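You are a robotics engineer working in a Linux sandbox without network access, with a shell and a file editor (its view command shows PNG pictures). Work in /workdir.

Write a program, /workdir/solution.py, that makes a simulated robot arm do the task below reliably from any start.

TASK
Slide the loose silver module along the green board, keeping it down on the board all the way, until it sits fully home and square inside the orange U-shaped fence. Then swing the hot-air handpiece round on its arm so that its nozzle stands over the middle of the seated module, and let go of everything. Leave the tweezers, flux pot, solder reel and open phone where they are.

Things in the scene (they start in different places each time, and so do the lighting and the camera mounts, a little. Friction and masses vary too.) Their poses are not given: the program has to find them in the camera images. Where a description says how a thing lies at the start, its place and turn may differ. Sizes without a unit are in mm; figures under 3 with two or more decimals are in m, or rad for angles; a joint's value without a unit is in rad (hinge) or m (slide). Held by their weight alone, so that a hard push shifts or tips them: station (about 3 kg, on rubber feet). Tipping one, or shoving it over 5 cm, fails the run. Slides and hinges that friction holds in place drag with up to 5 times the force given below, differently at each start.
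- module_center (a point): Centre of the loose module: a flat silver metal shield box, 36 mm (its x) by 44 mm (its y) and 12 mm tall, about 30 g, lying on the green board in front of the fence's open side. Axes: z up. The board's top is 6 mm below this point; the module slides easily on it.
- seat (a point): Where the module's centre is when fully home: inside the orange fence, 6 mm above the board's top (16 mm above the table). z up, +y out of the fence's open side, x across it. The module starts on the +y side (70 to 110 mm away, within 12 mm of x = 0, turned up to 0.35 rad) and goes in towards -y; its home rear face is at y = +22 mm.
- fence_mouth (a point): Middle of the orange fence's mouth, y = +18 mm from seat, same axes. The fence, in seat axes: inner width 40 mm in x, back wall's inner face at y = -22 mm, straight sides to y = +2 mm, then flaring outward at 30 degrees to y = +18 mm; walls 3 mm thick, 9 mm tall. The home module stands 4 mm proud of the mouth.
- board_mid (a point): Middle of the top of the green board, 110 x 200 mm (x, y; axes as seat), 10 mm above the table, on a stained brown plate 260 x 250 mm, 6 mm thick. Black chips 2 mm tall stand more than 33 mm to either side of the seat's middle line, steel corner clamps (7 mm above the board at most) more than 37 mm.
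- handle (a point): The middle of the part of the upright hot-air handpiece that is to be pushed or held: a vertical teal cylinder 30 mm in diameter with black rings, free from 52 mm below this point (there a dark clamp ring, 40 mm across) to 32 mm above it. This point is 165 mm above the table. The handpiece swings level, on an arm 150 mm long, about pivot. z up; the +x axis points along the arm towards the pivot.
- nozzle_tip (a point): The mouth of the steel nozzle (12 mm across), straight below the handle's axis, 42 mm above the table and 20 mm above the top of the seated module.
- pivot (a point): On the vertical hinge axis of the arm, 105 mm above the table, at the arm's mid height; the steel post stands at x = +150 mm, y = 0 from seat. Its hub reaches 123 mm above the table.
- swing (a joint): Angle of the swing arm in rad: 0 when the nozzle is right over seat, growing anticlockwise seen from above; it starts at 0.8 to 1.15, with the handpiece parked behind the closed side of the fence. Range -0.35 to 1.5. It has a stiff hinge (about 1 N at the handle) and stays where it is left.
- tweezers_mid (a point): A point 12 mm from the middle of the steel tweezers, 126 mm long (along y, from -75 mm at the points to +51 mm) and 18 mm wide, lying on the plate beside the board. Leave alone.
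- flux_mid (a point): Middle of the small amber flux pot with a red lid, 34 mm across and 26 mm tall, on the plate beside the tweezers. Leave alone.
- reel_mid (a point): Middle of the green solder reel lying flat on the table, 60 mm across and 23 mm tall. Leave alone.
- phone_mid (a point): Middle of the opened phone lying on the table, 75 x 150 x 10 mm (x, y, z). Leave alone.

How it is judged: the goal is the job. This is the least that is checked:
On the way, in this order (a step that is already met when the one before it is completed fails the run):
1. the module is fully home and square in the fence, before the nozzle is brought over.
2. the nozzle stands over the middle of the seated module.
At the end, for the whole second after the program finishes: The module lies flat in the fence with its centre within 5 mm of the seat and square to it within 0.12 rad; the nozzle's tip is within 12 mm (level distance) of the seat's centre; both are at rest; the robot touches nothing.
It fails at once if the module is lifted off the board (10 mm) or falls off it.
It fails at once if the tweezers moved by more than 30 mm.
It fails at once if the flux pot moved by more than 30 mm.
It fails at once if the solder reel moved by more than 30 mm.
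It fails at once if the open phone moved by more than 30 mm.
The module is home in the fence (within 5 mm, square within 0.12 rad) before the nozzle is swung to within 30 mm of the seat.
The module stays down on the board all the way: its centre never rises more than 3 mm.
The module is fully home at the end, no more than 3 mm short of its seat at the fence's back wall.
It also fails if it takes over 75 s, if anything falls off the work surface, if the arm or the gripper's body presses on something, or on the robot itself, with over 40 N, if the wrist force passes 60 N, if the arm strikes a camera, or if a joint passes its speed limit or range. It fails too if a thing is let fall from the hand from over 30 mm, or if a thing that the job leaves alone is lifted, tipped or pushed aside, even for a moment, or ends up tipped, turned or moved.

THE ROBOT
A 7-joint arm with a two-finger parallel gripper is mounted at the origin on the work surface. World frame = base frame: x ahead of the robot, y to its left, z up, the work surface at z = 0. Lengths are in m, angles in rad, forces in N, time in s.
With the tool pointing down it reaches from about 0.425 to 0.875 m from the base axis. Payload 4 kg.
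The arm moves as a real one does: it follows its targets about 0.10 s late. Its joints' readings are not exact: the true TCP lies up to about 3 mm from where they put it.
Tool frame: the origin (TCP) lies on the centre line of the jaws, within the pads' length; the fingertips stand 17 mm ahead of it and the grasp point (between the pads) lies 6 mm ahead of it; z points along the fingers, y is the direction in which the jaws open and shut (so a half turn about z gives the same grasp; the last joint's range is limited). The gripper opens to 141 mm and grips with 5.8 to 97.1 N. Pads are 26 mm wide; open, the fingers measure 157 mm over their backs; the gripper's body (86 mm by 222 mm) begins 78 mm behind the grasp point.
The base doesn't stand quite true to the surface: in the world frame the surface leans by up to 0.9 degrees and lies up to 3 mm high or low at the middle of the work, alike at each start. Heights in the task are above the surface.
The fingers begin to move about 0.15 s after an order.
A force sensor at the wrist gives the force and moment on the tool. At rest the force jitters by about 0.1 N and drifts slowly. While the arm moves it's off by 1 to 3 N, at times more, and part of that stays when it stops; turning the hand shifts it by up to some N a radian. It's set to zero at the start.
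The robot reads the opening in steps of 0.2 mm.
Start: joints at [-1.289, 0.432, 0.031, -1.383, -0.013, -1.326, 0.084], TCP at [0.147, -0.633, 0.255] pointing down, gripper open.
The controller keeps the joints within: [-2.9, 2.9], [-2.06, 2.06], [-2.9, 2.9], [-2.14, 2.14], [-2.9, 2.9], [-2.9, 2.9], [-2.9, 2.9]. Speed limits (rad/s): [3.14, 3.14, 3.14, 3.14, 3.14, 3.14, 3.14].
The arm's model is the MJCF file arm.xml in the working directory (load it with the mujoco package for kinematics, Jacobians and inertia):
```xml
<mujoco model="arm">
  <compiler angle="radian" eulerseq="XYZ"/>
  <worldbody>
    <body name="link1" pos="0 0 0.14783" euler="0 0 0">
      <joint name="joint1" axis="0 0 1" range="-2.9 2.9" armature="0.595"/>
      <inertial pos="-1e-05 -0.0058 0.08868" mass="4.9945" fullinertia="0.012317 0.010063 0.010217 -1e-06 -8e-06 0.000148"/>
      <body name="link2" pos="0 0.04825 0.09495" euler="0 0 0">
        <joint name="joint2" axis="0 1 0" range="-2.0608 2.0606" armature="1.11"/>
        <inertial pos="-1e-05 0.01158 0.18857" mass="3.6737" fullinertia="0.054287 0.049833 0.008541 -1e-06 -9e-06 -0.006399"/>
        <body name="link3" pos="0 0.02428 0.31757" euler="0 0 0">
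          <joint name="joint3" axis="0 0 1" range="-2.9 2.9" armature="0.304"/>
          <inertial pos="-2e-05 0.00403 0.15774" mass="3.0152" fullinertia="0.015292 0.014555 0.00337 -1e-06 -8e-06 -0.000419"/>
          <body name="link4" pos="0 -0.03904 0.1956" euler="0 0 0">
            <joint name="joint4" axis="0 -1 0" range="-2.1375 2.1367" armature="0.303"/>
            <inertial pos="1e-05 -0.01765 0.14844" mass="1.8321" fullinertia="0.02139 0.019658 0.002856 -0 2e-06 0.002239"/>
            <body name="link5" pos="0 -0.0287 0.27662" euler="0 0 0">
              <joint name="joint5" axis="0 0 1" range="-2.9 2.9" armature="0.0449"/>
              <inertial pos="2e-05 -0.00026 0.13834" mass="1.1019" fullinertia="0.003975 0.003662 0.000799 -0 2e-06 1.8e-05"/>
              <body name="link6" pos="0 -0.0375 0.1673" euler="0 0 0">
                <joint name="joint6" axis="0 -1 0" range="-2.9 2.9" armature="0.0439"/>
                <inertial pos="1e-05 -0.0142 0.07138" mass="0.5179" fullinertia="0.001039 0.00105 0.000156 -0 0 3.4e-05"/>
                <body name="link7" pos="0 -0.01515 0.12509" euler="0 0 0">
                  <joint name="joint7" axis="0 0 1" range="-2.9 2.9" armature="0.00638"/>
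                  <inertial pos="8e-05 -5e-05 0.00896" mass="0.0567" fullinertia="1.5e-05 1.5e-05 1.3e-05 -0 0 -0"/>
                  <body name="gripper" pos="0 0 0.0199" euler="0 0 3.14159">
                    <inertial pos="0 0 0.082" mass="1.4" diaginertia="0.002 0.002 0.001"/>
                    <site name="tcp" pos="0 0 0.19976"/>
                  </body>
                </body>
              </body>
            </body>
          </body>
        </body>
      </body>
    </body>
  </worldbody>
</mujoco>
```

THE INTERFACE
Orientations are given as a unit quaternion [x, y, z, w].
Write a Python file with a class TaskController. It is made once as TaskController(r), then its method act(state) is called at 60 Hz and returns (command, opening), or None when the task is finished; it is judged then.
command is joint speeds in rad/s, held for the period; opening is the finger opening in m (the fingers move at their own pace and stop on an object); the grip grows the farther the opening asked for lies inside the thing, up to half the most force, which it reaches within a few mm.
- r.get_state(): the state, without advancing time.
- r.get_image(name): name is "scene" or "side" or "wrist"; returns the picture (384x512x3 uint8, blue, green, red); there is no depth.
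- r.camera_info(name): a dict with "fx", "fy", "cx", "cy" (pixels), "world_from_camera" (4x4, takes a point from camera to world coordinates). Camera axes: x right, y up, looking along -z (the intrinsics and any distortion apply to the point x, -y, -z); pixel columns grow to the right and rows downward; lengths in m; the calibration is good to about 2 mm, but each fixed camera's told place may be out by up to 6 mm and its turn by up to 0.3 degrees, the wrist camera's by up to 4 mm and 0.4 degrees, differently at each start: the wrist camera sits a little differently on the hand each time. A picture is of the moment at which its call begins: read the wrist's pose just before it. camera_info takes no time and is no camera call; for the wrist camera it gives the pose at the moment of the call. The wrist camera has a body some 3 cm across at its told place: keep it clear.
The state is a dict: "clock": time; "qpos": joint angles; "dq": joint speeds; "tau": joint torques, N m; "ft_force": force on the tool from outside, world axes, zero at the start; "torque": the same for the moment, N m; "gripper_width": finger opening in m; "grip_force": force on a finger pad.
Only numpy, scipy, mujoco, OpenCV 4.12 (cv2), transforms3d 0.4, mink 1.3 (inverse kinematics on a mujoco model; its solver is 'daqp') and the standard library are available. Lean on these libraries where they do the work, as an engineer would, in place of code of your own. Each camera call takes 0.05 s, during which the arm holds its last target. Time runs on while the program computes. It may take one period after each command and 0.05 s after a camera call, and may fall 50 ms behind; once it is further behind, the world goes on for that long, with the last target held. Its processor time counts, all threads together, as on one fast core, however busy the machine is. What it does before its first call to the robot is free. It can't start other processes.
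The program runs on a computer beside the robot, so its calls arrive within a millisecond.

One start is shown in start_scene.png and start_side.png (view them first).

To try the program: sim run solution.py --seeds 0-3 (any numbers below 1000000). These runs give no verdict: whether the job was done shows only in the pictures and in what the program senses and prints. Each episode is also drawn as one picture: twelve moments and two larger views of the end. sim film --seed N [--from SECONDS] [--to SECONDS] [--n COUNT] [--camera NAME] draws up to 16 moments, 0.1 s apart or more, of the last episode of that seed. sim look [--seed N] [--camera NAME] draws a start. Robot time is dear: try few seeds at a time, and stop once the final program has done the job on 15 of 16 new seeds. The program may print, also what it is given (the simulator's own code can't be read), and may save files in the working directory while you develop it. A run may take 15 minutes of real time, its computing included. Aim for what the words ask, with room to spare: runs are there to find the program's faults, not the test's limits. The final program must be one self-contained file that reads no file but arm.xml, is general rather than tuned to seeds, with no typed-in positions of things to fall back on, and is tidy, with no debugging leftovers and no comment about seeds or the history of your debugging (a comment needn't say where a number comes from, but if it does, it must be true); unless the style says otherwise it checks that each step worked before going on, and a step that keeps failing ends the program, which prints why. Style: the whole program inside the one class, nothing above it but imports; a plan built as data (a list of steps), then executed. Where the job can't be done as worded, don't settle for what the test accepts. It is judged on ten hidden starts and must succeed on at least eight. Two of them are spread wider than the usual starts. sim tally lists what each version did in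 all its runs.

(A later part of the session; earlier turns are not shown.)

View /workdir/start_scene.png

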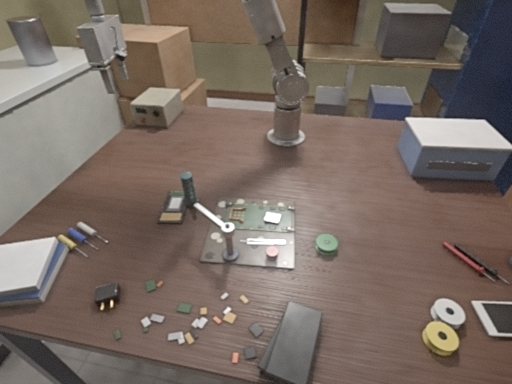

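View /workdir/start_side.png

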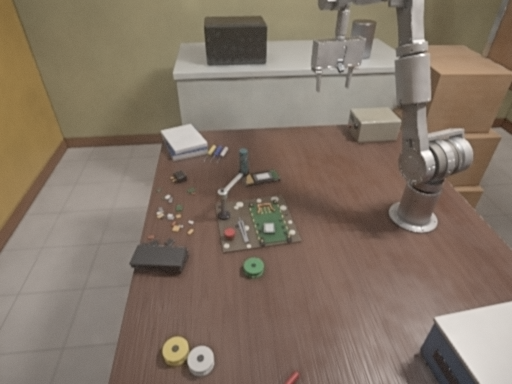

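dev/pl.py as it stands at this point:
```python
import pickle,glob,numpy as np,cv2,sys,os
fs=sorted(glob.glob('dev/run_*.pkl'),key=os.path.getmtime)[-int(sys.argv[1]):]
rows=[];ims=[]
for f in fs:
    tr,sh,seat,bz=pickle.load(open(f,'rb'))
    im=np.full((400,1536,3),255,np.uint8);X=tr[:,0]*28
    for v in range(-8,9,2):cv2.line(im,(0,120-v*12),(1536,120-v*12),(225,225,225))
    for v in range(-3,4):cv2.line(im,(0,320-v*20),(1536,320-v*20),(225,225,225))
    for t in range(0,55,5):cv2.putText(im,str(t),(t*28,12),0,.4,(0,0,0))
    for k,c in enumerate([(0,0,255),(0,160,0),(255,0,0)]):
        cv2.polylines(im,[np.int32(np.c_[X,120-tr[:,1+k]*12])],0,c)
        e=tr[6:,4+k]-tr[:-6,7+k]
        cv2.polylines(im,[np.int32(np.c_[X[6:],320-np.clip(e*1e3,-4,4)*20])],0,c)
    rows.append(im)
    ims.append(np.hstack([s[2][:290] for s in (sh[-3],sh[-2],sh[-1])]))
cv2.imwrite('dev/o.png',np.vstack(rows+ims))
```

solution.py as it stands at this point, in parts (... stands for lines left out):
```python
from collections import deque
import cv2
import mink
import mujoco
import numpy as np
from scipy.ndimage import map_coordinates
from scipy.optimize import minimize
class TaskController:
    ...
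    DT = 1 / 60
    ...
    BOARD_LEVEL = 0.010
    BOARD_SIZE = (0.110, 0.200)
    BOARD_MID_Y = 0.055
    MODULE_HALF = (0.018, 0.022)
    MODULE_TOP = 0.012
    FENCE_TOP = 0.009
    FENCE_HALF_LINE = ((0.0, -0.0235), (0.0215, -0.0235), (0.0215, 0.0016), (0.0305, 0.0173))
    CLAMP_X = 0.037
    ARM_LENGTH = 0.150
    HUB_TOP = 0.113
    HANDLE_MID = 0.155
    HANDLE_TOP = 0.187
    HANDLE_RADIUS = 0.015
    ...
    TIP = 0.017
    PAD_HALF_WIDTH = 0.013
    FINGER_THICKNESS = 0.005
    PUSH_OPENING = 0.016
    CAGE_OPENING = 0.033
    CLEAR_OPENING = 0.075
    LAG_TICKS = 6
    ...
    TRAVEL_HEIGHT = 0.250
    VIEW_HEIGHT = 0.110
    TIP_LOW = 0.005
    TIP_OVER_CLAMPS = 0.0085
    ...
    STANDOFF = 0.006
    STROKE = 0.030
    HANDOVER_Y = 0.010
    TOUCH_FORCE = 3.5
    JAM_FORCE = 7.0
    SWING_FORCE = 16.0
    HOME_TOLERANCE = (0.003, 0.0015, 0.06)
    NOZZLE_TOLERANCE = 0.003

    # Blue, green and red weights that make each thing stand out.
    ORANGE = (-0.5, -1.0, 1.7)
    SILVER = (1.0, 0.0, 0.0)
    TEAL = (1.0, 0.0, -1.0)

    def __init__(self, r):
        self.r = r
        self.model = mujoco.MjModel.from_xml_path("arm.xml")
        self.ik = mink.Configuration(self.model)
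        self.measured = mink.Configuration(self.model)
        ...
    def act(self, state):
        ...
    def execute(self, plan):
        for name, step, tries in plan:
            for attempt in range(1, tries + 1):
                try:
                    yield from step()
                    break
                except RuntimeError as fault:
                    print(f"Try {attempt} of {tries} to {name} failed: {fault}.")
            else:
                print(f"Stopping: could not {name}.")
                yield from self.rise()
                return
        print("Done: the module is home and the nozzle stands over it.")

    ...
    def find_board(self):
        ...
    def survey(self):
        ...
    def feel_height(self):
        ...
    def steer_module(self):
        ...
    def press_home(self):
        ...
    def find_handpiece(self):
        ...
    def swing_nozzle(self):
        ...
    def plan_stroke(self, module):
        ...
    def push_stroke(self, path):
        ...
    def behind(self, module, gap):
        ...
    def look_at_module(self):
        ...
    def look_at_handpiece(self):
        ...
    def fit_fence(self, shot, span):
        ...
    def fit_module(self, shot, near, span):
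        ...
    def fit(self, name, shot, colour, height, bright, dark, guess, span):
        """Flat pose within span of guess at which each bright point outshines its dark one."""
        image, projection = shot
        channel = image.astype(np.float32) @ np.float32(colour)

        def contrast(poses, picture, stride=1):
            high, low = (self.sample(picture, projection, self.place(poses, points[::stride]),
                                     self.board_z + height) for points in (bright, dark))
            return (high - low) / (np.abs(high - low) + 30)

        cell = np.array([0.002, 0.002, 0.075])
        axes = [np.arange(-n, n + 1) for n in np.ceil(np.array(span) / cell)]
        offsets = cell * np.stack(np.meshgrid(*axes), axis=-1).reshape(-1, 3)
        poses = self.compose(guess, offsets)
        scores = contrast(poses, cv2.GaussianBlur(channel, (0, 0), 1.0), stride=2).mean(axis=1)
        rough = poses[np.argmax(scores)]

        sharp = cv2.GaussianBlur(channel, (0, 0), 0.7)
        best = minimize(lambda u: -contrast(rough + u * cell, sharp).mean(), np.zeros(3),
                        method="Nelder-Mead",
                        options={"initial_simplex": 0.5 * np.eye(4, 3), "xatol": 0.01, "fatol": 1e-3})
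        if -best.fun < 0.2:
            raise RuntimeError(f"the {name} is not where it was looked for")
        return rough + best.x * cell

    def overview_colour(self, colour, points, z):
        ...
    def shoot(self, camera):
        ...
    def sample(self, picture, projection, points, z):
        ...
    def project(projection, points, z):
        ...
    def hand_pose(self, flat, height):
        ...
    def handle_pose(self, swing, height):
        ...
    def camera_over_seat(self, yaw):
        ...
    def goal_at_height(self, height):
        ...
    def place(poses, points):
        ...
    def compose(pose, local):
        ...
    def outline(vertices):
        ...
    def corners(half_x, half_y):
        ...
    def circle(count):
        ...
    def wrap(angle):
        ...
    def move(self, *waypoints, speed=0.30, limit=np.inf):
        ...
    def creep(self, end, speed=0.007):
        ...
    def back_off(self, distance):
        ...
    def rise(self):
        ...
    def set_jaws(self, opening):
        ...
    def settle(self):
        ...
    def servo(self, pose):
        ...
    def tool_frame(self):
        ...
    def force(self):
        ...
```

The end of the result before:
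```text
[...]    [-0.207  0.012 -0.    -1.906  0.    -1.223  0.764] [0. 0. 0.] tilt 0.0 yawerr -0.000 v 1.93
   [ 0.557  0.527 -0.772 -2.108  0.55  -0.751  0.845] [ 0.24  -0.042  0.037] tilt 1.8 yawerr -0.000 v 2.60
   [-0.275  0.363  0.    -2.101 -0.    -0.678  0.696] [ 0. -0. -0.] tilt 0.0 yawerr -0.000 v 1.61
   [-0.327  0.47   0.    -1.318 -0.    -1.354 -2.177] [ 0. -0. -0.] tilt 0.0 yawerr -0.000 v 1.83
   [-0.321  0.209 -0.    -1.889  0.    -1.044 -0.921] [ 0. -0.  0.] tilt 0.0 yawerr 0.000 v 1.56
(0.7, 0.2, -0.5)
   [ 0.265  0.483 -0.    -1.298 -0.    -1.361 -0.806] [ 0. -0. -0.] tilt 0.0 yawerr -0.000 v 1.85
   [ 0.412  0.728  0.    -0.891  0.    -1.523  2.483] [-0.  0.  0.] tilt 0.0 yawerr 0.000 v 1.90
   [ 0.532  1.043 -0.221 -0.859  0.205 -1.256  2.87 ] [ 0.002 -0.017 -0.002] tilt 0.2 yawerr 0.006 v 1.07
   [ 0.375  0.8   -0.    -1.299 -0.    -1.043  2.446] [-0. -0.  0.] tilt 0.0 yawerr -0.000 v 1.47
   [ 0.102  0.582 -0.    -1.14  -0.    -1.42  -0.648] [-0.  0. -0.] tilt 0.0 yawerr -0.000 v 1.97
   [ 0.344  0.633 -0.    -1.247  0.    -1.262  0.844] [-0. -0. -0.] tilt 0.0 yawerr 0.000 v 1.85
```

```bash
cd /workdir; sed -i 's/-2.6, 2.6/-2.4, 2.4/' solution.py; cat solution.py dev/wrap.py > dev/t.py; sim run dev/t.py --seeds 2-6; python dev/pl.py 2
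```

View /workdir/dev/o.png

```text
seed 2: ran (46.88 s, 0.57 s of it while the program computed)
  peaks (forces smoothed over 0.04 s; joint_speed as a share of its limit): {'wrist_N': 6.72, 'joint_speed': 0.64}
  printed:
    9.9 seat [ 0.5042 -0.0982 -0.2393] mod [ 0.0025  0.0976 -0.3069]  fen 0.52 fen 0.55 mod 0.73 fen 0.68 mod 0.77
    13.5 creep True [0.0026 0.0969] 0.0370
    16.9 seat [ 0.5042 -0.0982 -0.2393] mod [ 0.003   0.0977 -0.3109]  mod 0.76
    21.3 seat [ 0.5041 -0.0991 -0.2385] mod [ 0.0005  0.0689 -0.0038]  fen 0.75 mod 0.70
    24.8 seat [ 0.5039 -0.099  -0.2385] mod [-0.0008  0.039  -0.0005]  fen 0.75 mod 0.71
    28.2 seat [ 0.5036 -0.099  -0.2405] mod [ 0.0003  0.0088 -0.0062]  fen 0.74 mod 0.71
    31.6 creep True [0.     0.0346] 0.0301
    32.6 seat [ 0.5036 -0.099  -0.2411] mod [ 0.0001  0.0005 -0.0045]  fen 0.73 mod 0.70
    37.4 swing 0.890 -> 0.8959 pivot [ 0.149  -0.0018]  hub 0.73 han 0.44
    45.5 swing -0.010 -> -0.0191 pivot [ 0.1493 -0.0007]  hub 0.72 han 0.43
    Done: the module is home and the nozzle stands over it.
    shift [ 0.0028 -0.0011 -0.    ] z 0.0080 q4min -1.97
seed 3: ran (47.35 s, 0.5 s of it while the program computed)
  peaks (forces smoothed over 0.04 s; joint_speed as a share of its limit): {'wrist_N': 7.17, 'joint_speed': 0.64}
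  printed:
    10.2 seat [ 0.4887 -0.0982  0.056 ] mod [-0.0101  0.0869 -0.2377]  fen 0.51 fen 0.54 mod 0.72 fen 0.69 mod 0.77
    13.7 creep True [-0.01   0.087] 0.0375
    17.1 seat [ 0.4887 -0.0982  0.056 ] mod [-0.0101  0.0875 -0.2372]  mod 0.74
    21.5 seat [ 0.4884 -0.0986  0.0581] mod [-0.0064  0.0593  0.206 ]  fen 0.76 mod 0.73
    25.1 seat [ 0.4879 -0.0985  0.0582] mod [-0.0004  0.0292  0.0125]  fen 0.73 mod 0.75
    28.3 seat [ 0.4877 -0.0984  0.0574] mod [ 0.001   0.0082 -0.0066]  fen 0.72 mod 0.74
    31.4 creep True [0.0006 0.035 ] 0.0313
    32.3 seat [ 0.4877 -0.0984  0.0591] mod [ 0.0009  0.0002 -0.0082]  fen 0.68 mod 0.72
    37.6 swing 1.050 -> 1.0613 pivot [ 0.1508 -0.0026]  hub 0.75 han 0.44
    46.0 swing -0.010 -> 0.0122 pivot [ 0.1508 -0.0016]  hub 0.71 han 0.40
    Done: the module is home and the nozzle stands over it.
    shift [ 0.0002  0.0012 -0.    ] z 0.0085 q4min -2.10
seed 4: ran (51.73 s, 0.67 s of it while the program computed)
  peaks (forces smoothed over 0.04 s; joint_speed as a share of its limit): {'wrist_N': 6.78, 'joint_speed': 0.64}
  printed:
    9.9 seat [ 0.5182 -0.0398 -0.2385] mod [ 0.0028  0.083  -0.2288]  fen 0.51 fen 0.53 mod 0.67 fen 0.68 mod 0.70
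    13.6 creep True [0.0029 0.0827] 0.0369
    17.0 seat [ 0.5182 -0.0398 -0.2385] mod [ 0.0028  0.0834 -0.2287]  mod 0.70
    21.3 seat [ 0.5178 -0.0401 -0.2401] mod [0.001  0.053  0.0011]  fen 0.77 mod 0.71
    25.2 seat [ 0.5173 -0.0405 -0.2414] mod [ 0.0007  0.0216 -0.001 ]  fen 0.76 mod 0.69
    28.7 seat [ 0.517  -0.0407 -0.2423] mod [ 0.0003  0.0085 -0.01  ]  fen 0.75 mod 0.70
    32.2 creep True [0.0007 0.0355] 0.0303
    33.5 seat [ 0.517  -0.0408 -0.2408] mod [-0.0001 -0.0023  0.0033]  fen 0.74 mod 0.68
    Try 1 of 3 to press the module home failed: the module is off its seat by [-0.0001 -0.0023  0.0033].
    35.3 creep True [0.0001 0.0355] 0.0297
    36.4 seat [ 0.517  -0.0408 -0.2395] mod [ 0.0001  0.     -0.0071]  fen 0.74 mod 0.64
    41.9 swing 1.090 -> 1.1086 pivot [ 0.1504 -0.0025]  hub 0.74 han 0.41
    50.4 swing -0.010 -> 0.0071 pivot [ 0.1501 -0.0009]  hub 0.76 han 0.40
    Done: the module is home and the nozzle stands over it.
    shift [-0.0001  0.0011  0.    ] z 0.0079 q4min -1.95
seed 5: ran (47.94 s, 0.46 s of it while the program computed)
  peaks (forces smoothed over 0.04 s; joint_speed as a share of its limit): {'wrist_N': 7.32, 'joint_speed': 0.65}
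  printed:
    9.9 seat [ 0.4435 -0.0336 -0.1226] mod [-0.0101  0.0841 -0.3041]  fen 0.51 fen 0.55 mod 0.72 fen 0.65 mod 0.75
    13.4 creep True [-0.0107  0.0839] 0.0377
    16.3 seat [ 0.4435 -0.0336 -0.1226] mod [-0.0102  0.0844 -0.2944]  mod 0.66
    21.3 seat [ 0.4435 -0.0336 -0.1231] mod [-0.0093  0.0527  0.2144]  fen 0.73 mod 0.70
    25.4 seat [ 0.4432 -0.0338 -0.1248] mod [-0.0018  0.0243  0.0192]  fen 0.73 mod 0.71
    28.8 seat [ 0.4431 -0.034  -0.1238] mod [-0.0006  0.0077  0.0172]  fen 0.72 mod 0.72
    32.1 creep True [-0.0011  0.0347] 0.0300
    33.4 seat [ 0.443  -0.0339 -0.1253] mod [-0.0015  0.0001  0.0055]  fen 0.70 mod 0.63
    38.6 swing 0.830 -> 0.8174 pivot [ 0.1497 -0.002 ]  hub 0.72 han 0.44
    46.6 swing -0.010 -> -0.0088 pivot [ 0.1495 -0.0009]  hub 0.73 han 0.41
    Done: the module is home and the nozzle stands over it.
    shift [-0.0029 -0.0009  0.    ] z 0.0087 q4min -2.11
seed 6: ran (47.61 s, 0.78 s of it while the program computed)
  peaks (forces smoothed over 0.04 s; joint_speed as a share of its limit): {'wrist_N': 6.23, 'joint_speed': 0.64}
  printed:
    9.5 seat [ 0.506  -0.1664 -0.0612] mod [ 0.0121  0.0953 -0.1235]  fen 0.51 fen 0.55 mod 0.73 fen 0.71 mod 0.77
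    13.1 creep True [0.0122 0.0957] 0.0371
    16.5 seat [ 0.506  -0.1664 -0.0612] mod [ 0.0121  0.0957 -0.1241]  mod 0.79
    20.5 seat [ 0.5056 -0.167  -0.0613] mod [ 0.0017  0.0685 -0.0515]  fen 0.78 mod 0.79
    24.8 seat [ 0.5053 -0.1667 -0.0648] mod [-0.0005  0.0374  0.0005]  fen 0.78 mod 0.78
    28.6 seat [ 0.5051 -0.1663 -0.067 ] mod [ 0.0005  0.0076 -0.0024]  fen 0.76 mod 0.79
    31.6 creep True [0.0007 0.0349] 0.0307
    32.7 seat [ 0.5051 -0.1664 -0.064 ] mod [ 0.0009  0.0008 -0.0082]  fen 0.74 mod 0.76
    38.3 swing 1.030 -> 1.0404 pivot [ 0.1507 -0.0021]  hub 0.75 han 0.44
    46.3 swing -0.010 -> 0.0033 pivot [ 0.151  -0.0017]  hub 0.76 han 0.44
    Done: the module is home and the nozzle stands over it.
    shift [ 0.0006 -0.0001  0.    ] z 0.0081 q4min -1.97
seed 2 drawn, picture: /workdir/pics/film_11_2.png
seed 3 drawn, picture: /workdir/pics/film_11_3.png
seed 4 drawn, picture: /workdir/pics/film_11_4.png
seed 5 drawn, picture: /workdir/pics/film_11_5.png
seed 6 drawn, picture: /workdir/pics/film_11_6.png
5 run
```

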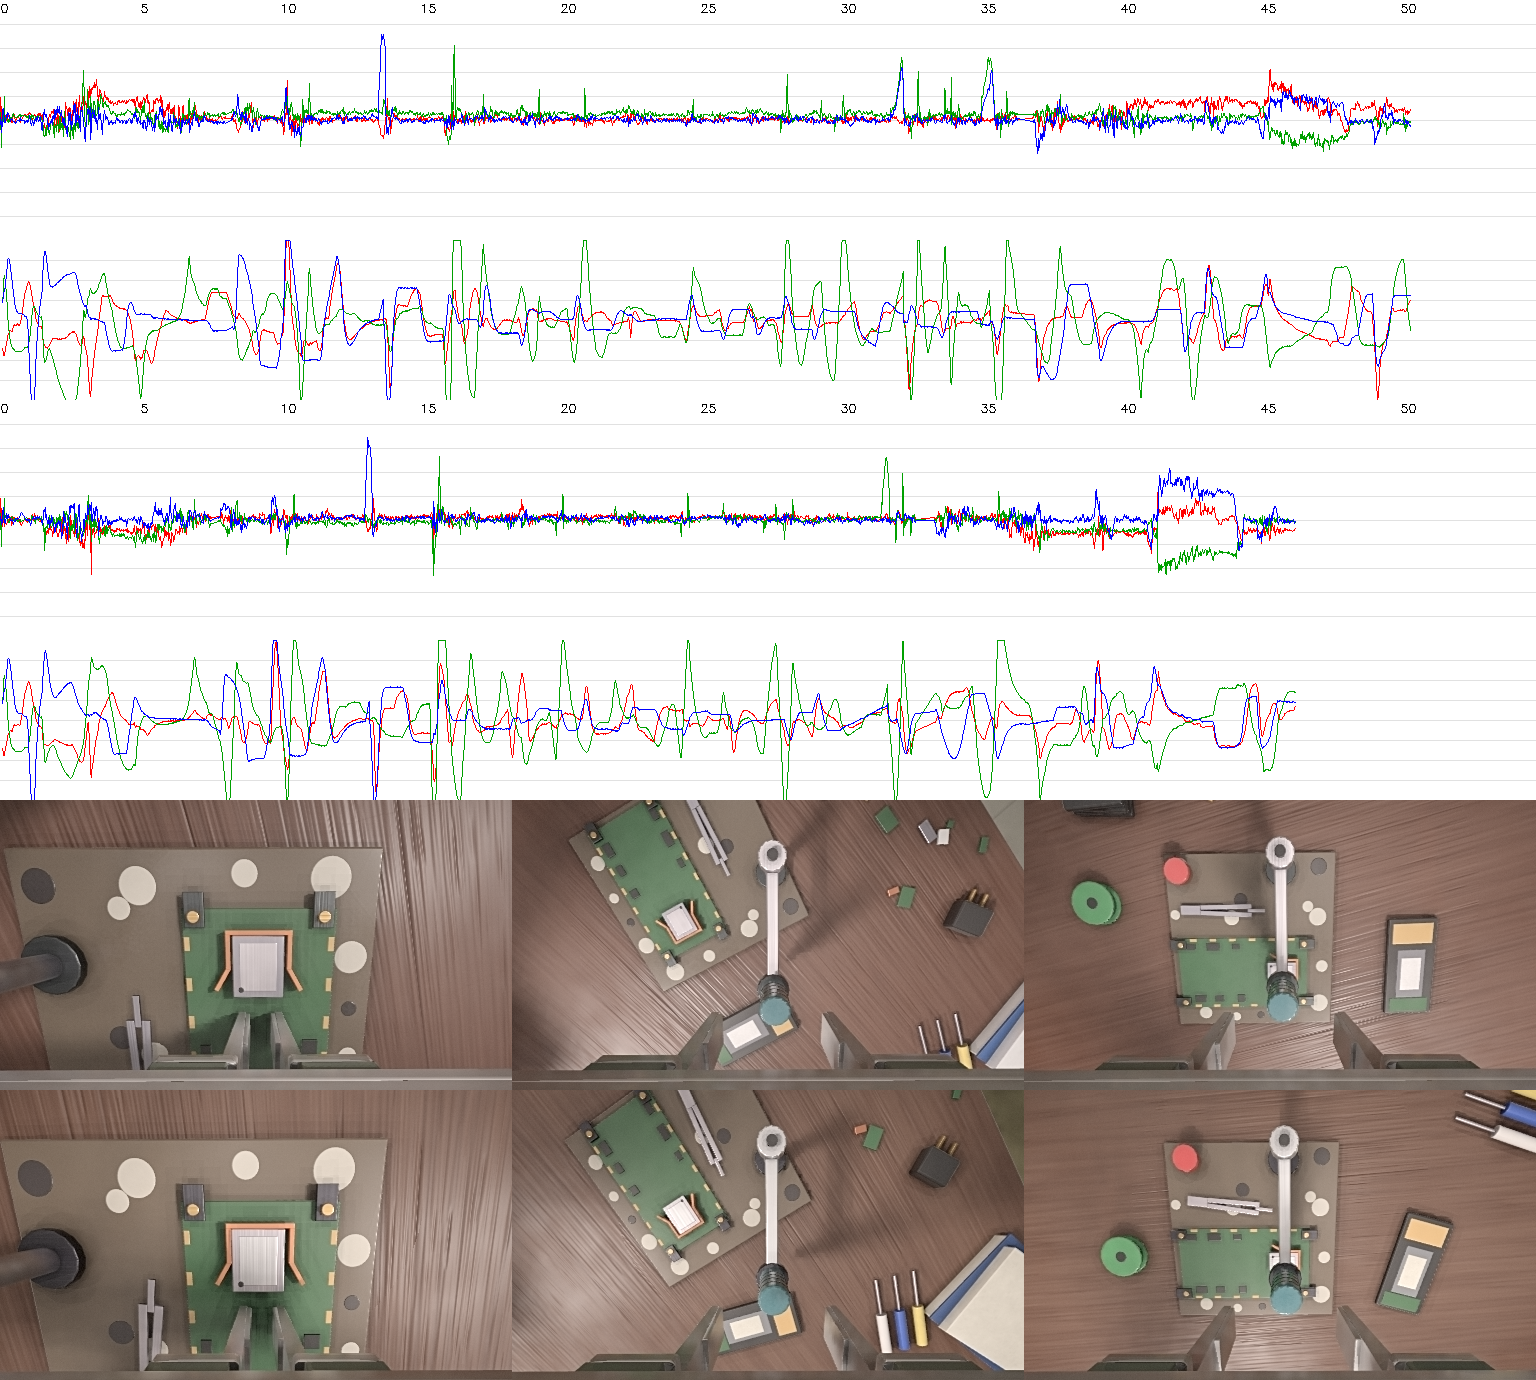

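```bash
cd /workdir; cat > dev/m.py <<'E'
import sys,pickle,glob,numpy as np,cv2
sys.path.insert(0,'.');import solution
np.set_printoptions(precision=2,suppress=True,linewidth=200)
class R:
    def get_state(s):return dict(qpos=np.array([-1.289, 0.432, 0.031, -1.383, -0.013, -1.326, 0.084]))
c=solution.TaskController(R());Z=[]
for f in sorted(glob.glob('dev/run_*.pkl')):
    tr,sh,seat,bz=pickle.load(open(f,'rb'));c.board_z=bz
    for s in sh[-4:-2]:
        c.seat=seat;c.seat=c.fit_fence(s[2:],(.006,.006,.05));print(f,end=' ')
        for col in [(1,0,0),(1.5,0,-.5),(2,0,-1),(1.5,.5,-1)]:
            c.SILVER=col
            print(np.array([c.fit_module(s[2:],(0,d,0),(.02,.03,.6))[1] for d in(0,.0007,.0014)])*1e3,end=' ')
        print()
        if '0.517' in f:
            b=s[2][110:220,205:315];Z+=[b]+[cv2.cvtColor(np.uint8(np.clip(b@np.array(k),0,255)),cv2.COLOR_GRAY2BGR) for k in[(1,0,0),(2,0,-1)]]
cv2.imwrite('dev/o.png',cv2.resize(np.vstack([np.hstack(Z[:3]),np.hstack(Z[3:])]),None,fx=4,fy=4,interpolation=cv2.INTER_NEAREST))
E
python dev/m.py
```

View /workdir/dev/o.png

```text
dev/run_0.443_-0.034.pkl [7.72 7.72 7.72] [7.71 7.72 7.71] [7.71 7.71 7.71] [7.71 7.71 7.71] 
dev/run_0.443_-0.034.pkl [0.15 0.15 0.14] [0.04 0.04 0.03] [-0.04 -0.01 -0.01] [-0.   -0.01 -0.01] 
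dev/run_0.465_0.039.pkl [9.51 9.51 9.51] [9.51 9.52 9.51] [9.52 9.52 9.51] [9.52 9.51 9.52] 
dev/run_0.465_0.039.pkl [0.81 0.79 0.78] [0.59 0.59 0.6 ] [0.51 0.51 0.51] [0.52 0.52 0.52] 
dev/run_0.488_-0.098.pkl [8.24 8.24 8.24] [8.24 8.24 8.24] [8.24 8.25 8.25] [8.24 8.24 8.24] 
dev/run_0.488_-0.098.pkl [0.18 0.18 0.18] [0.14 0.14 0.14] [0.11 0.13 0.11] [0.11 0.11 0.11] 
dev/run_0.504_-0.099.pkl [8.83 8.84 8.83] [8.81 8.81 8.82] [8.76 8.78 8.78] [8.8  8.79 8.79] 
dev/run_0.504_-0.099.pkl [0.48 0.49 0.49] [0.41 0.41 0.4 ] [0.35 0.36 0.35] [0.36 0.37 0.36] 
dev/run_0.505_-0.166.pkl [7.61 7.61 7.6 ] [7.62 7.62 7.62] [7.62 7.63 7.62] [7.63 7.63 7.63] 
dev/run_0.505_-0.166.pkl [0.77 0.77 0.78] [0.68 0.68 0.67] [0.64 0.64 0.65] [0.65 0.65 0.66] 
dev/run_0.517_-0.041.pkl [-2.29 -0.05 -2.29] [-0.13 -0.12 -0.13] [-0.28 -0.28 -0.28] [-0.27 -0.27 -0.27] 
dev/run_0.517_-0.041.pkl [-2.32  0.02 -2.32] [-0.22 -0.21 -0.21] [-0.37 -0.37 -0.36] [-0.34 -0.34 -0.34] 
dev/run_0.564_0.039.pkl [9.89 9.88 9.88] [9.88 9.88 9.87] [9.88 9.87 9.87] [9.87 9.88 9.87] 
dev/run_0.564_0.039.pkl [0.31 0.3  0.3 ] [0.28 0.29 0.28] [0.13 0.14 0.13] [0.15 0.14 0.14]
```

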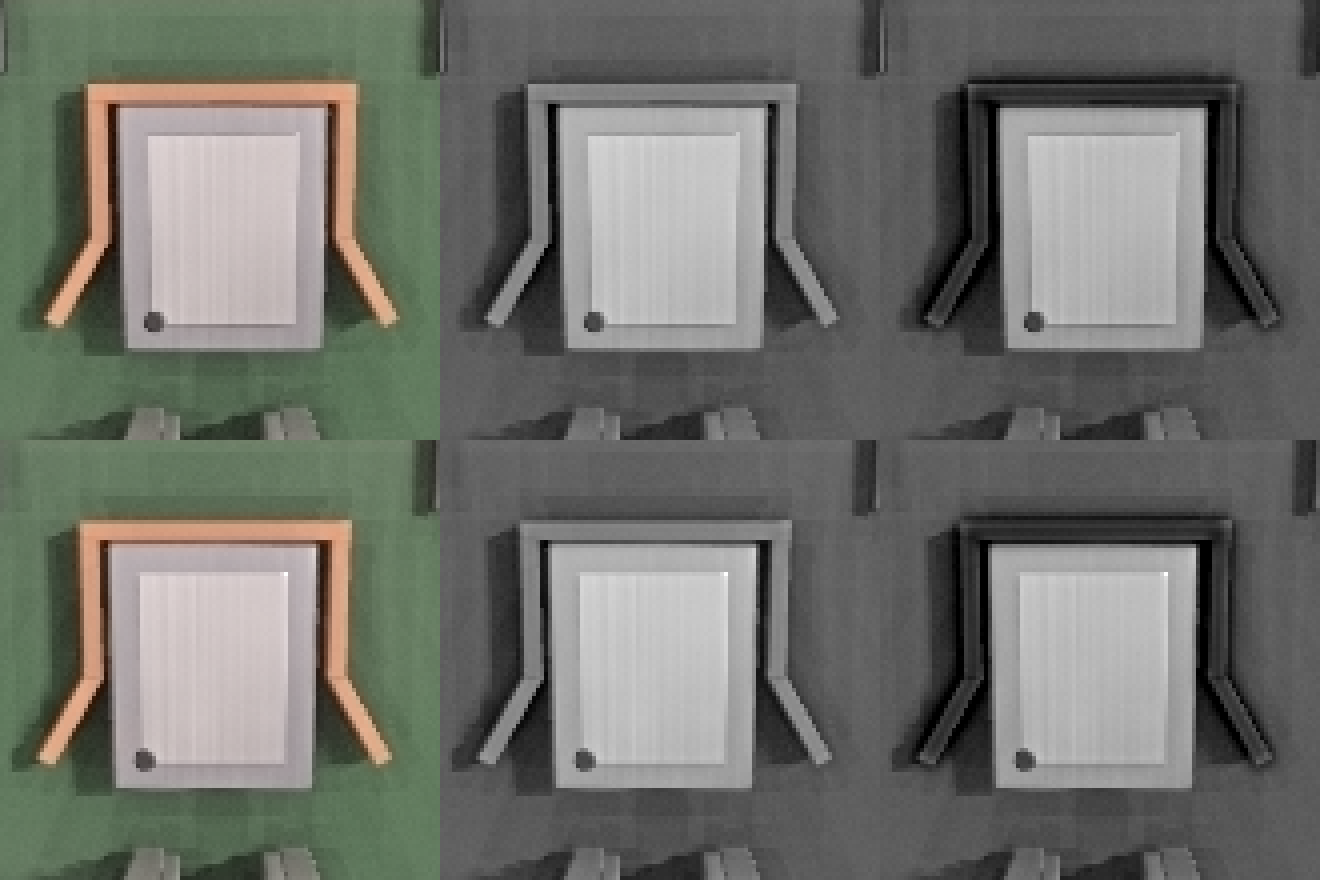

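```bash
cd /workdir; python - <<'E'
s=open('solution.py').read()
def rep(a,b):
    global s
    assert s.count(a)==1,a
    s=s.replace(a,b)
rep('SILVER = (1.0, 0.0, 0.0)','SILVER = (2.0, 0.0, -1.0)')
rep('TEAL = (1.0, 0.0, -1.0)','TEAL = (2.0, 0.0, -2.0)')
rep('-best.fun < 0.2','-best.fun < 0.3')
rep('NOZZLE_TOLERANCE = 0.003','NOZZLE_TOLERANCE = 0.004')
rep('''        print("Done: the module is home and the nozzle stands over it.")
''','''        x, y, yaw = self.module
        print(f"Done: the module sits at x {x * 1000:.1f} mm, y {y * 1000:.1f} mm, turned {yaw:.3f} rad; "
              f"the nozzle is {abs(self.swing) * self.ARM_LENGTH * 1000:.1f} mm off the middle.")
''')
open('solution.py','w').write(s)
E
(cat solution.py dev/wrap.py; echo "    NOZZLE_TOLERANCE=0.0") > dev/t.py; sim run dev/t.py --seeds 7
```

```text
seed 7: ran (63.03 s, 0.44 s of it while the program computed)
  peaks (forces smoothed over 0.04 s; joint_speed as a share of its limit): {'wrist_N': 5.8, 'joint_speed': 0.65}
  printed:
    10.1 seat [ 0.5041  0.0153 -0.1527] mod [-0.0048  0.104   0.2277]  fen 0.51 fen 0.55 mod 0.71 fen 0.71 mod 0.75
    13.7 creep True [-0.0048  0.1044] 0.0372
    17.1 seat [ 0.5041  0.0153 -0.1527] mod [-0.0041  0.1041  0.232 ]  mod 0.73
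    21.9 seat [ 0.5038  0.0145 -0.1535] mod [-0.0017  0.0747  0.0087]  fen 0.78 mod 0.69
    25.5 seat [ 0.5033  0.0146 -0.1507] mod [0.0014 0.0435 0.0078]  fen 0.78 mod 0.71
    29.4 seat [ 0.5028  0.0146 -0.1511] mod [0.0003 0.0126 0.0032]  fen 0.73 mod 0.72
    33.0 creep True [0.0015 0.0357] 0.0302
    34.2 seat [ 0.5026  0.0147 -0.1543] mod [0.0001 0.0004 0.0038]  fen 0.69 mod 0.72
    39.7 swing 1.070 -> 1.0859 pivot [ 0.1498 -0.0014]  hub 0.77 han 0.59
    48.2 swing -0.010 -> -0.0142 pivot [ 0.1504 -0.0005]  hub 0.77 han 0.56
    Try 1 of 3 to swing the nozzle over the module failed: the nozzle is 2 mm from the seat.
    54.4 swing 0.010 -> 0.0144 pivot [ 0.1502 -0.0006]  hub 0.77 han 0.57
    Try 2 of 3 to swing the nozzle over the module failed: the nozzle is 2 mm from the seat.
    60.6 swing -0.010 -> -0.0044 pivot [ 0.1504 -0.0005]  hub 0.78 han 0.56
    Try 3 of 3 to swing the nozzle over the module failed: the nozzle is 1 mm from the seat.
    Stopping: could not swing the nozzle over the module.
    shift [ 0.0013  0.0015 -0.    ] z 0.0082 q4min -1.99
seed 7 drawn, picture: /workdir/pics/film_12_7.png
1 run
```

```bash
cd /workdir; sim run solution.py --seeds 100-107
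```

```text
seed 100: ran (48.45 s, 0.43 s of it while the program computed)
  peaks (forces smoothed over 0.04 s; joint_speed as a share of its limit): {'wrist_N': 7.02, 'joint_speed': 0.64}
  printed:
    Done: the module sits at x 0.2 mm, y 0.2 mm, turned -0.001 rad; the nozzle is 1.1 mm off the middle.
seed 101: ran (50.31 s, 0.62 s of it while the program computed)
  peaks (forces smoothed over 0.04 s; joint_speed as a share of its limit): {'wrist_N': 6.81, 'joint_speed': 0.64}
  printed:
    Done: the module sits at x 0.2 mm, y 0.2 mm, turned -0.004 rad; the nozzle is 0.1 mm off the middle.
seed 102: ran (49.03 s, 0.52 s of it while the program computed)
  peaks (forces smoothed over 0.04 s; joint_speed as a share of its limit): {'wrist_N': 6.62, 'joint_speed': 0.64}
  printed:
    Done: the module sits at x 1.6 mm, y -0.3 mm, turned -0.010 rad; the nozzle is 0.3 mm off the middle.
seed 103: ran (44.36 s, 0.36 s of it while the program computed)
  peaks (forces smoothed over 0.04 s; joint_speed as a share of its limit): {'wrist_N': 8.11, 'joint_speed': 0.64}
  printed:
    Done: the module sits at x 0.5 mm, y -0.2 mm, turned -0.002 rad; the nozzle is 0.8 mm off the middle.
seed 104: ran (47.36 s, 0.56 s of it while the program computed)
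  peaks (forces smoothed over 0.04 s; joint_speed as a share of its limit): {'wrist_N': 6.69, 'joint_speed': 0.64}
  printed:
    Done: the module sits at x 0.9 mm, y 0.1 mm, turned -0.013 rad; the nozzle is 1.5 mm off the middle.
seed 105: ran (45.29 s, 0.57 s of it while the program computed)
  peaks (forces smoothed over 0.04 s; joint_speed as a share of its limit): {'wrist_N': 8.29, 'joint_speed': 0.65}
  printed:
    Done: the module sits at x 1.3 mm, y 0.3 mm, turned 0.001 rad; the nozzle is 1.7 mm off the middle.
seed 106: ran (44.73 s, 0.52 s of it while the program computed)
  peaks (forces smoothed over 0.04 s; joint_speed as a share of its limit): {'wrist_N': 7.48, 'joint_speed': 0.65}
  printed:
    Done: the module sits at x -0.0 mm, y 0.3 mm, turned 0.002 rad; the nozzle is 0.3 mm off the middle.
seed 107: ran (46.21 s, 0.57 s of it while the program computed)
  peaks (forces smoothed over 0.04 s; joint_speed as a share of its limit): {'wrist_N': 6.82, 'joint_speed': 0.65}
  printed:
    Done: the module sits at x 1.2 mm, y -0.1 mm, turned -0.006 rad; the nozzle is 1.1 mm off the middle.
seed 100 drawn, picture: /workdir/pics/film_20_100.png
seed 101 drawn, picture: /workdir/pics/film_20_101.png
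seed 102 drawn, picture: /workdir/pics/film_20_102.png
seed 103 drawn, picture: /workdir/pics/film_20_103.png
seed 104 drawn, picture: /workdir/pics/film_20_104.png
seed 105 drawn, picture: /workdir/pics/film_20_105.png
seed 106 drawn, picture: /workdir/pics/film_20_106.png
seed 107 drawn, picture: /workdir/pics/film_20_107.png
8 run
```

```bash
cd /workdir; sim run solution.py --seeds 108-115; python - <<'E'
import cv2,glob,numpy as np
I=[cv2.imread(glob.glob(f'pics/film_*_{s}.png')[0])[675:985,100:480] for s in range(100,116)]
cv2.imwrite('dev/o.png',np.vstack([np.hstack(I[i:i+4]) for i in range(0,16,4)]))
E
sim film --seed 105 --from 12 --to 33 --n 16 --camera wrist; sim tally
```

View /workdir/dev/o.png

```text
seed 108: ran (45.85 s, 0.58 s of it while the program computed)
  peaks (forces smoothed over 0.04 s; joint_speed as a share of its limit): {'wrist_N': 5.8, 'joint_speed': 0.64}
  printed:
    Done: the module sits at x 0.7 mm, y -0.2 mm, turned -0.006 rad; the nozzle is 1.8 mm off the middle.
seed 109: ran (46.44 s, 0.47 s of it while the program computed)
  peaks (forces smoothed over 0.04 s; joint_speed as a share of its limit): {'wrist_N': 6.68, 'joint_speed': 0.64}
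  printed:
    Done: the module sits at x 0.5 mm, y 0.3 mm, turned -0.012 rad; the nozzle is 2.9 mm off the middle.
seed 110: ran (50.45 s, 0.47 s of it while the program computed)
  peaks (forces smoothed over 0.04 s; joint_speed as a share of its limit): {'wrist_N': 6.42, 'joint_speed': 0.64}
  printed:
    Done: the module sits at x 0.7 mm, y 0.1 mm, turned -0.009 rad; the nozzle is 2.0 mm off the middle.
seed 111: ran (43.91 s, 0.47 s of it while the program computed)
  peaks (forces smoothed over 0.04 s; joint_speed as a share of its limit): {'wrist_N': 8.36, 'joint_speed': 0.65}
  printed:
    Done: the module sits at x -0.7 mm, y 0.3 mm, turned 0.014 rad; the nozzle is 0.5 mm off the middle.
seed 112: ran (48.36 s, 0.47 s of it while the program computed)
  peaks (forces smoothed over 0.04 s; joint_speed as a share of its limit): {'wrist_N': 6.33, 'joint_speed': 0.65}
  printed:
    Done: the module sits at x -0.3 mm, y 0.3 mm, turned 0.017 rad; the nozzle is 2.0 mm off the middle.
seed 113: ran (49.79 s, 0.51 s of it while the program computed)
  peaks (forces smoothed over 0.04 s; joint_speed as a share of its limit): {'wrist_N': 8.0, 'joint_speed': 0.65}
  printed:
    Done: the module sits at x 0.1 mm, y -0.1 mm, turned -0.008 rad; the nozzle is 3.7 mm off the middle.
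seed 114: ran (48.19 s, 0.49 s of it while the program computed)
  peaks (forces smoothed over 0.04 s; joint_speed as a share of its limit): {'wrist_N': 7.91, 'joint_speed': 0.65}
  printed:
    Done: the module sits at x -0.1 mm, y -0.3 mm, turned 0.000 rad; the nozzle is 1.5 mm off the middle.
seed 115: ran (45.23 s, 0.53 s of it while the program computed)
  peaks (forces smoothed over 0.04 s; joint_speed as a share of its limit): {'wrist_N': 6.79, 'joint_speed': 0.64}
  printed:
    Done: the module sits at x -0.4 mm, y -0.5 mm, turned 0.005 rad; the nozzle is 2.4 mm off the middle.
seed 108 drawn, picture: /workdir/pics/film_28_108.png
seed 109 drawn, picture: /workdir/pics/film_28_109.png
seed 110 drawn, picture: /workdir/pics/film_28_110.png
seed 111 drawn, picture: /workdir/pics/film_28_111.png
seed 112 drawn, picture: /workdir/pics/film_28_112.png
seed 113 drawn, picture: /workdir/pics/film_28_113.png
seed 114 drawn, picture: /workdir/pics/film_28_114.png
seed 115 drawn, picture: /workdir/pics/film_28_115.png
8 run
picture: /workdir/pics/part_0_105.png
version 1, dev/p0.py: 1 runs, on seeds 0; peak wrist force 0 N, highest fall 0 mm, largest shift of a thing to be left alone 0 mm
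version 2, dev/p1.py: 3 runs, on seeds 0-2; peak wrist force 3 N, highest fall 0 mm, largest shift of a thing to be left alone 0 mm
version 3, dev/t.py: 2 runs, on seeds 0-1; peak wrist force 7 N, highest fall 0 mm, largest shift of a thing to be left alone 0 mm
version 4, dev/t.py: 5 runs, on seeds 2-6; peak wrist force 7 N, highest fall 0 mm, largest shift of a thing to be left alone 0 mm
version 5, dev/t.py: 1 runs, on seeds 7; peak wrist force 6 N, highest fall 0 mm, largest shift of a thing to be left alone 0 mm
version 6, solution.py as it stands: 16 runs, on seeds 100-115; peak wrist force 8 N, highest fall 0 mm, largest shift of a thing to be left alone 0 mm
```

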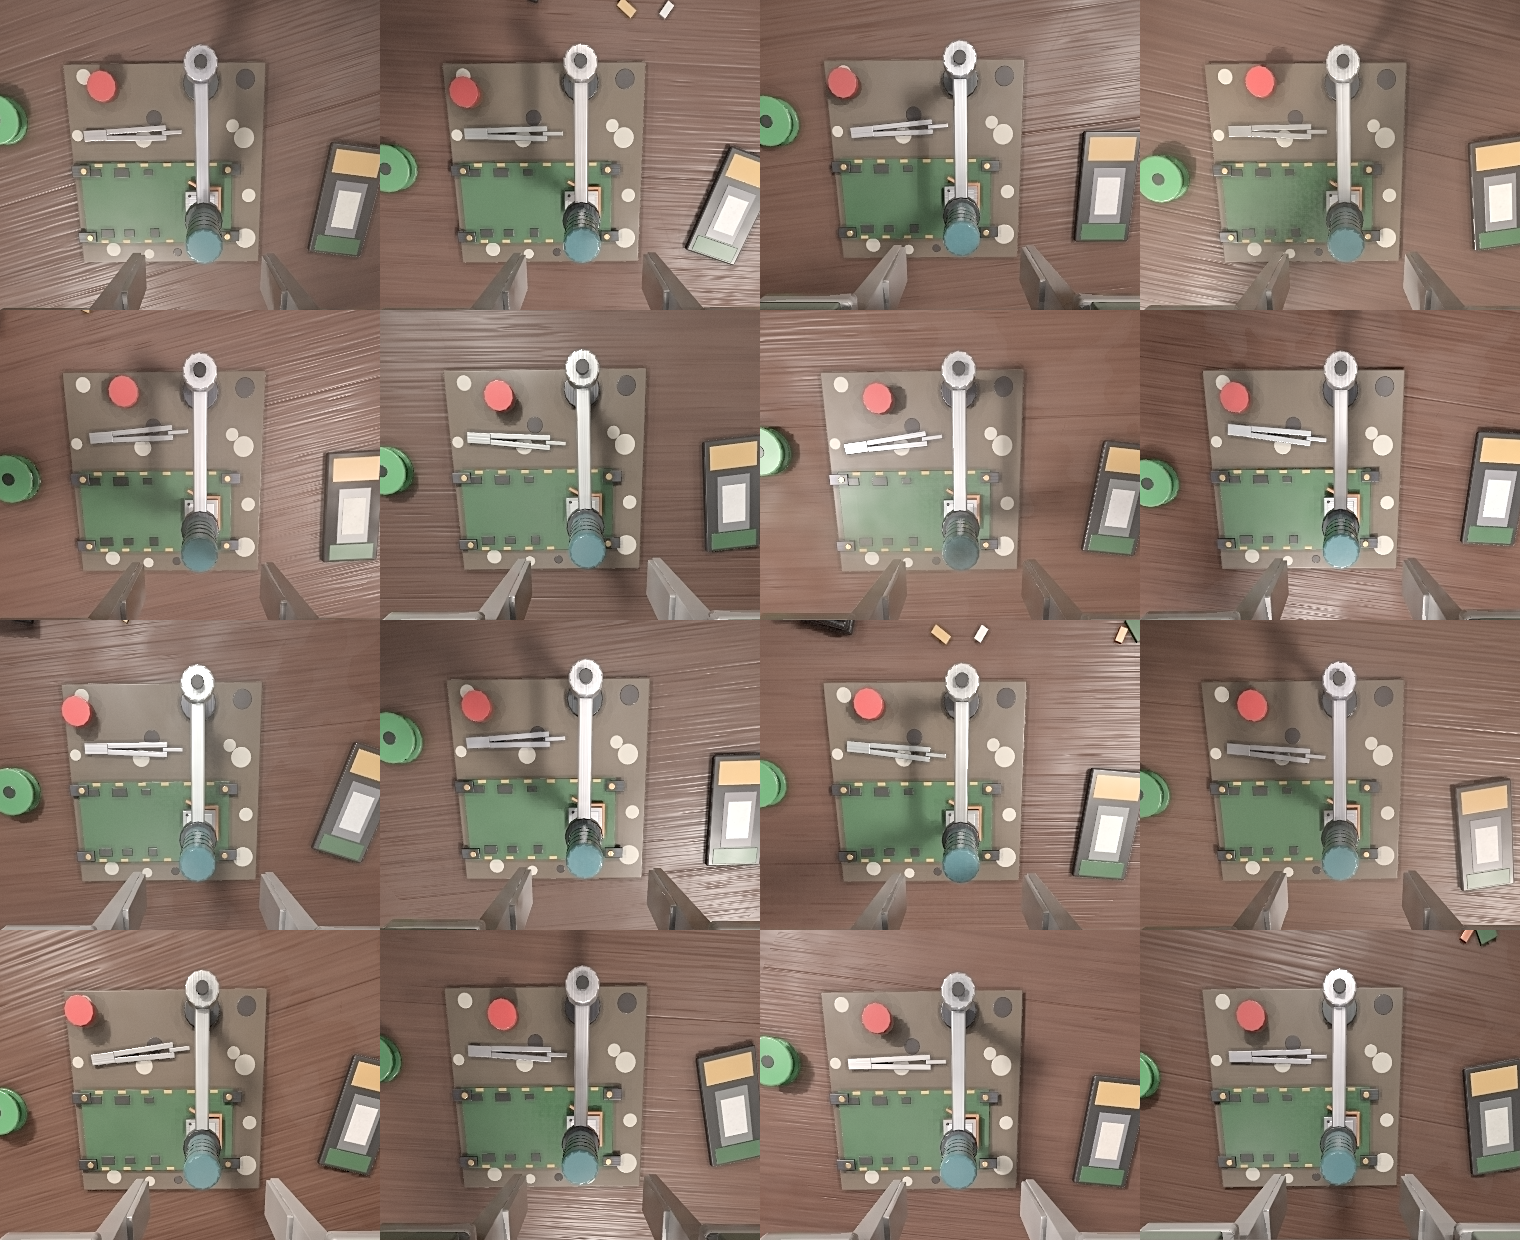

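View /workdir/pics/part_0_105.png

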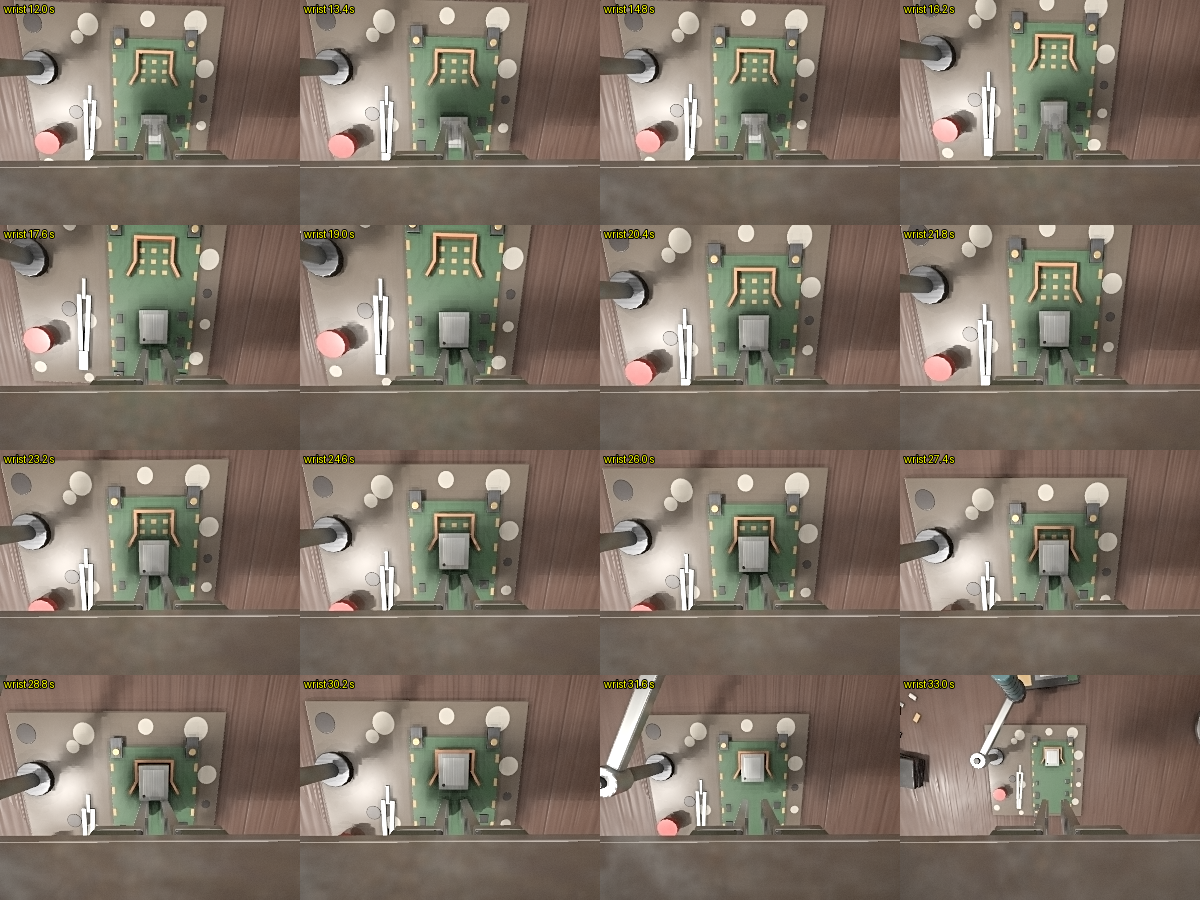

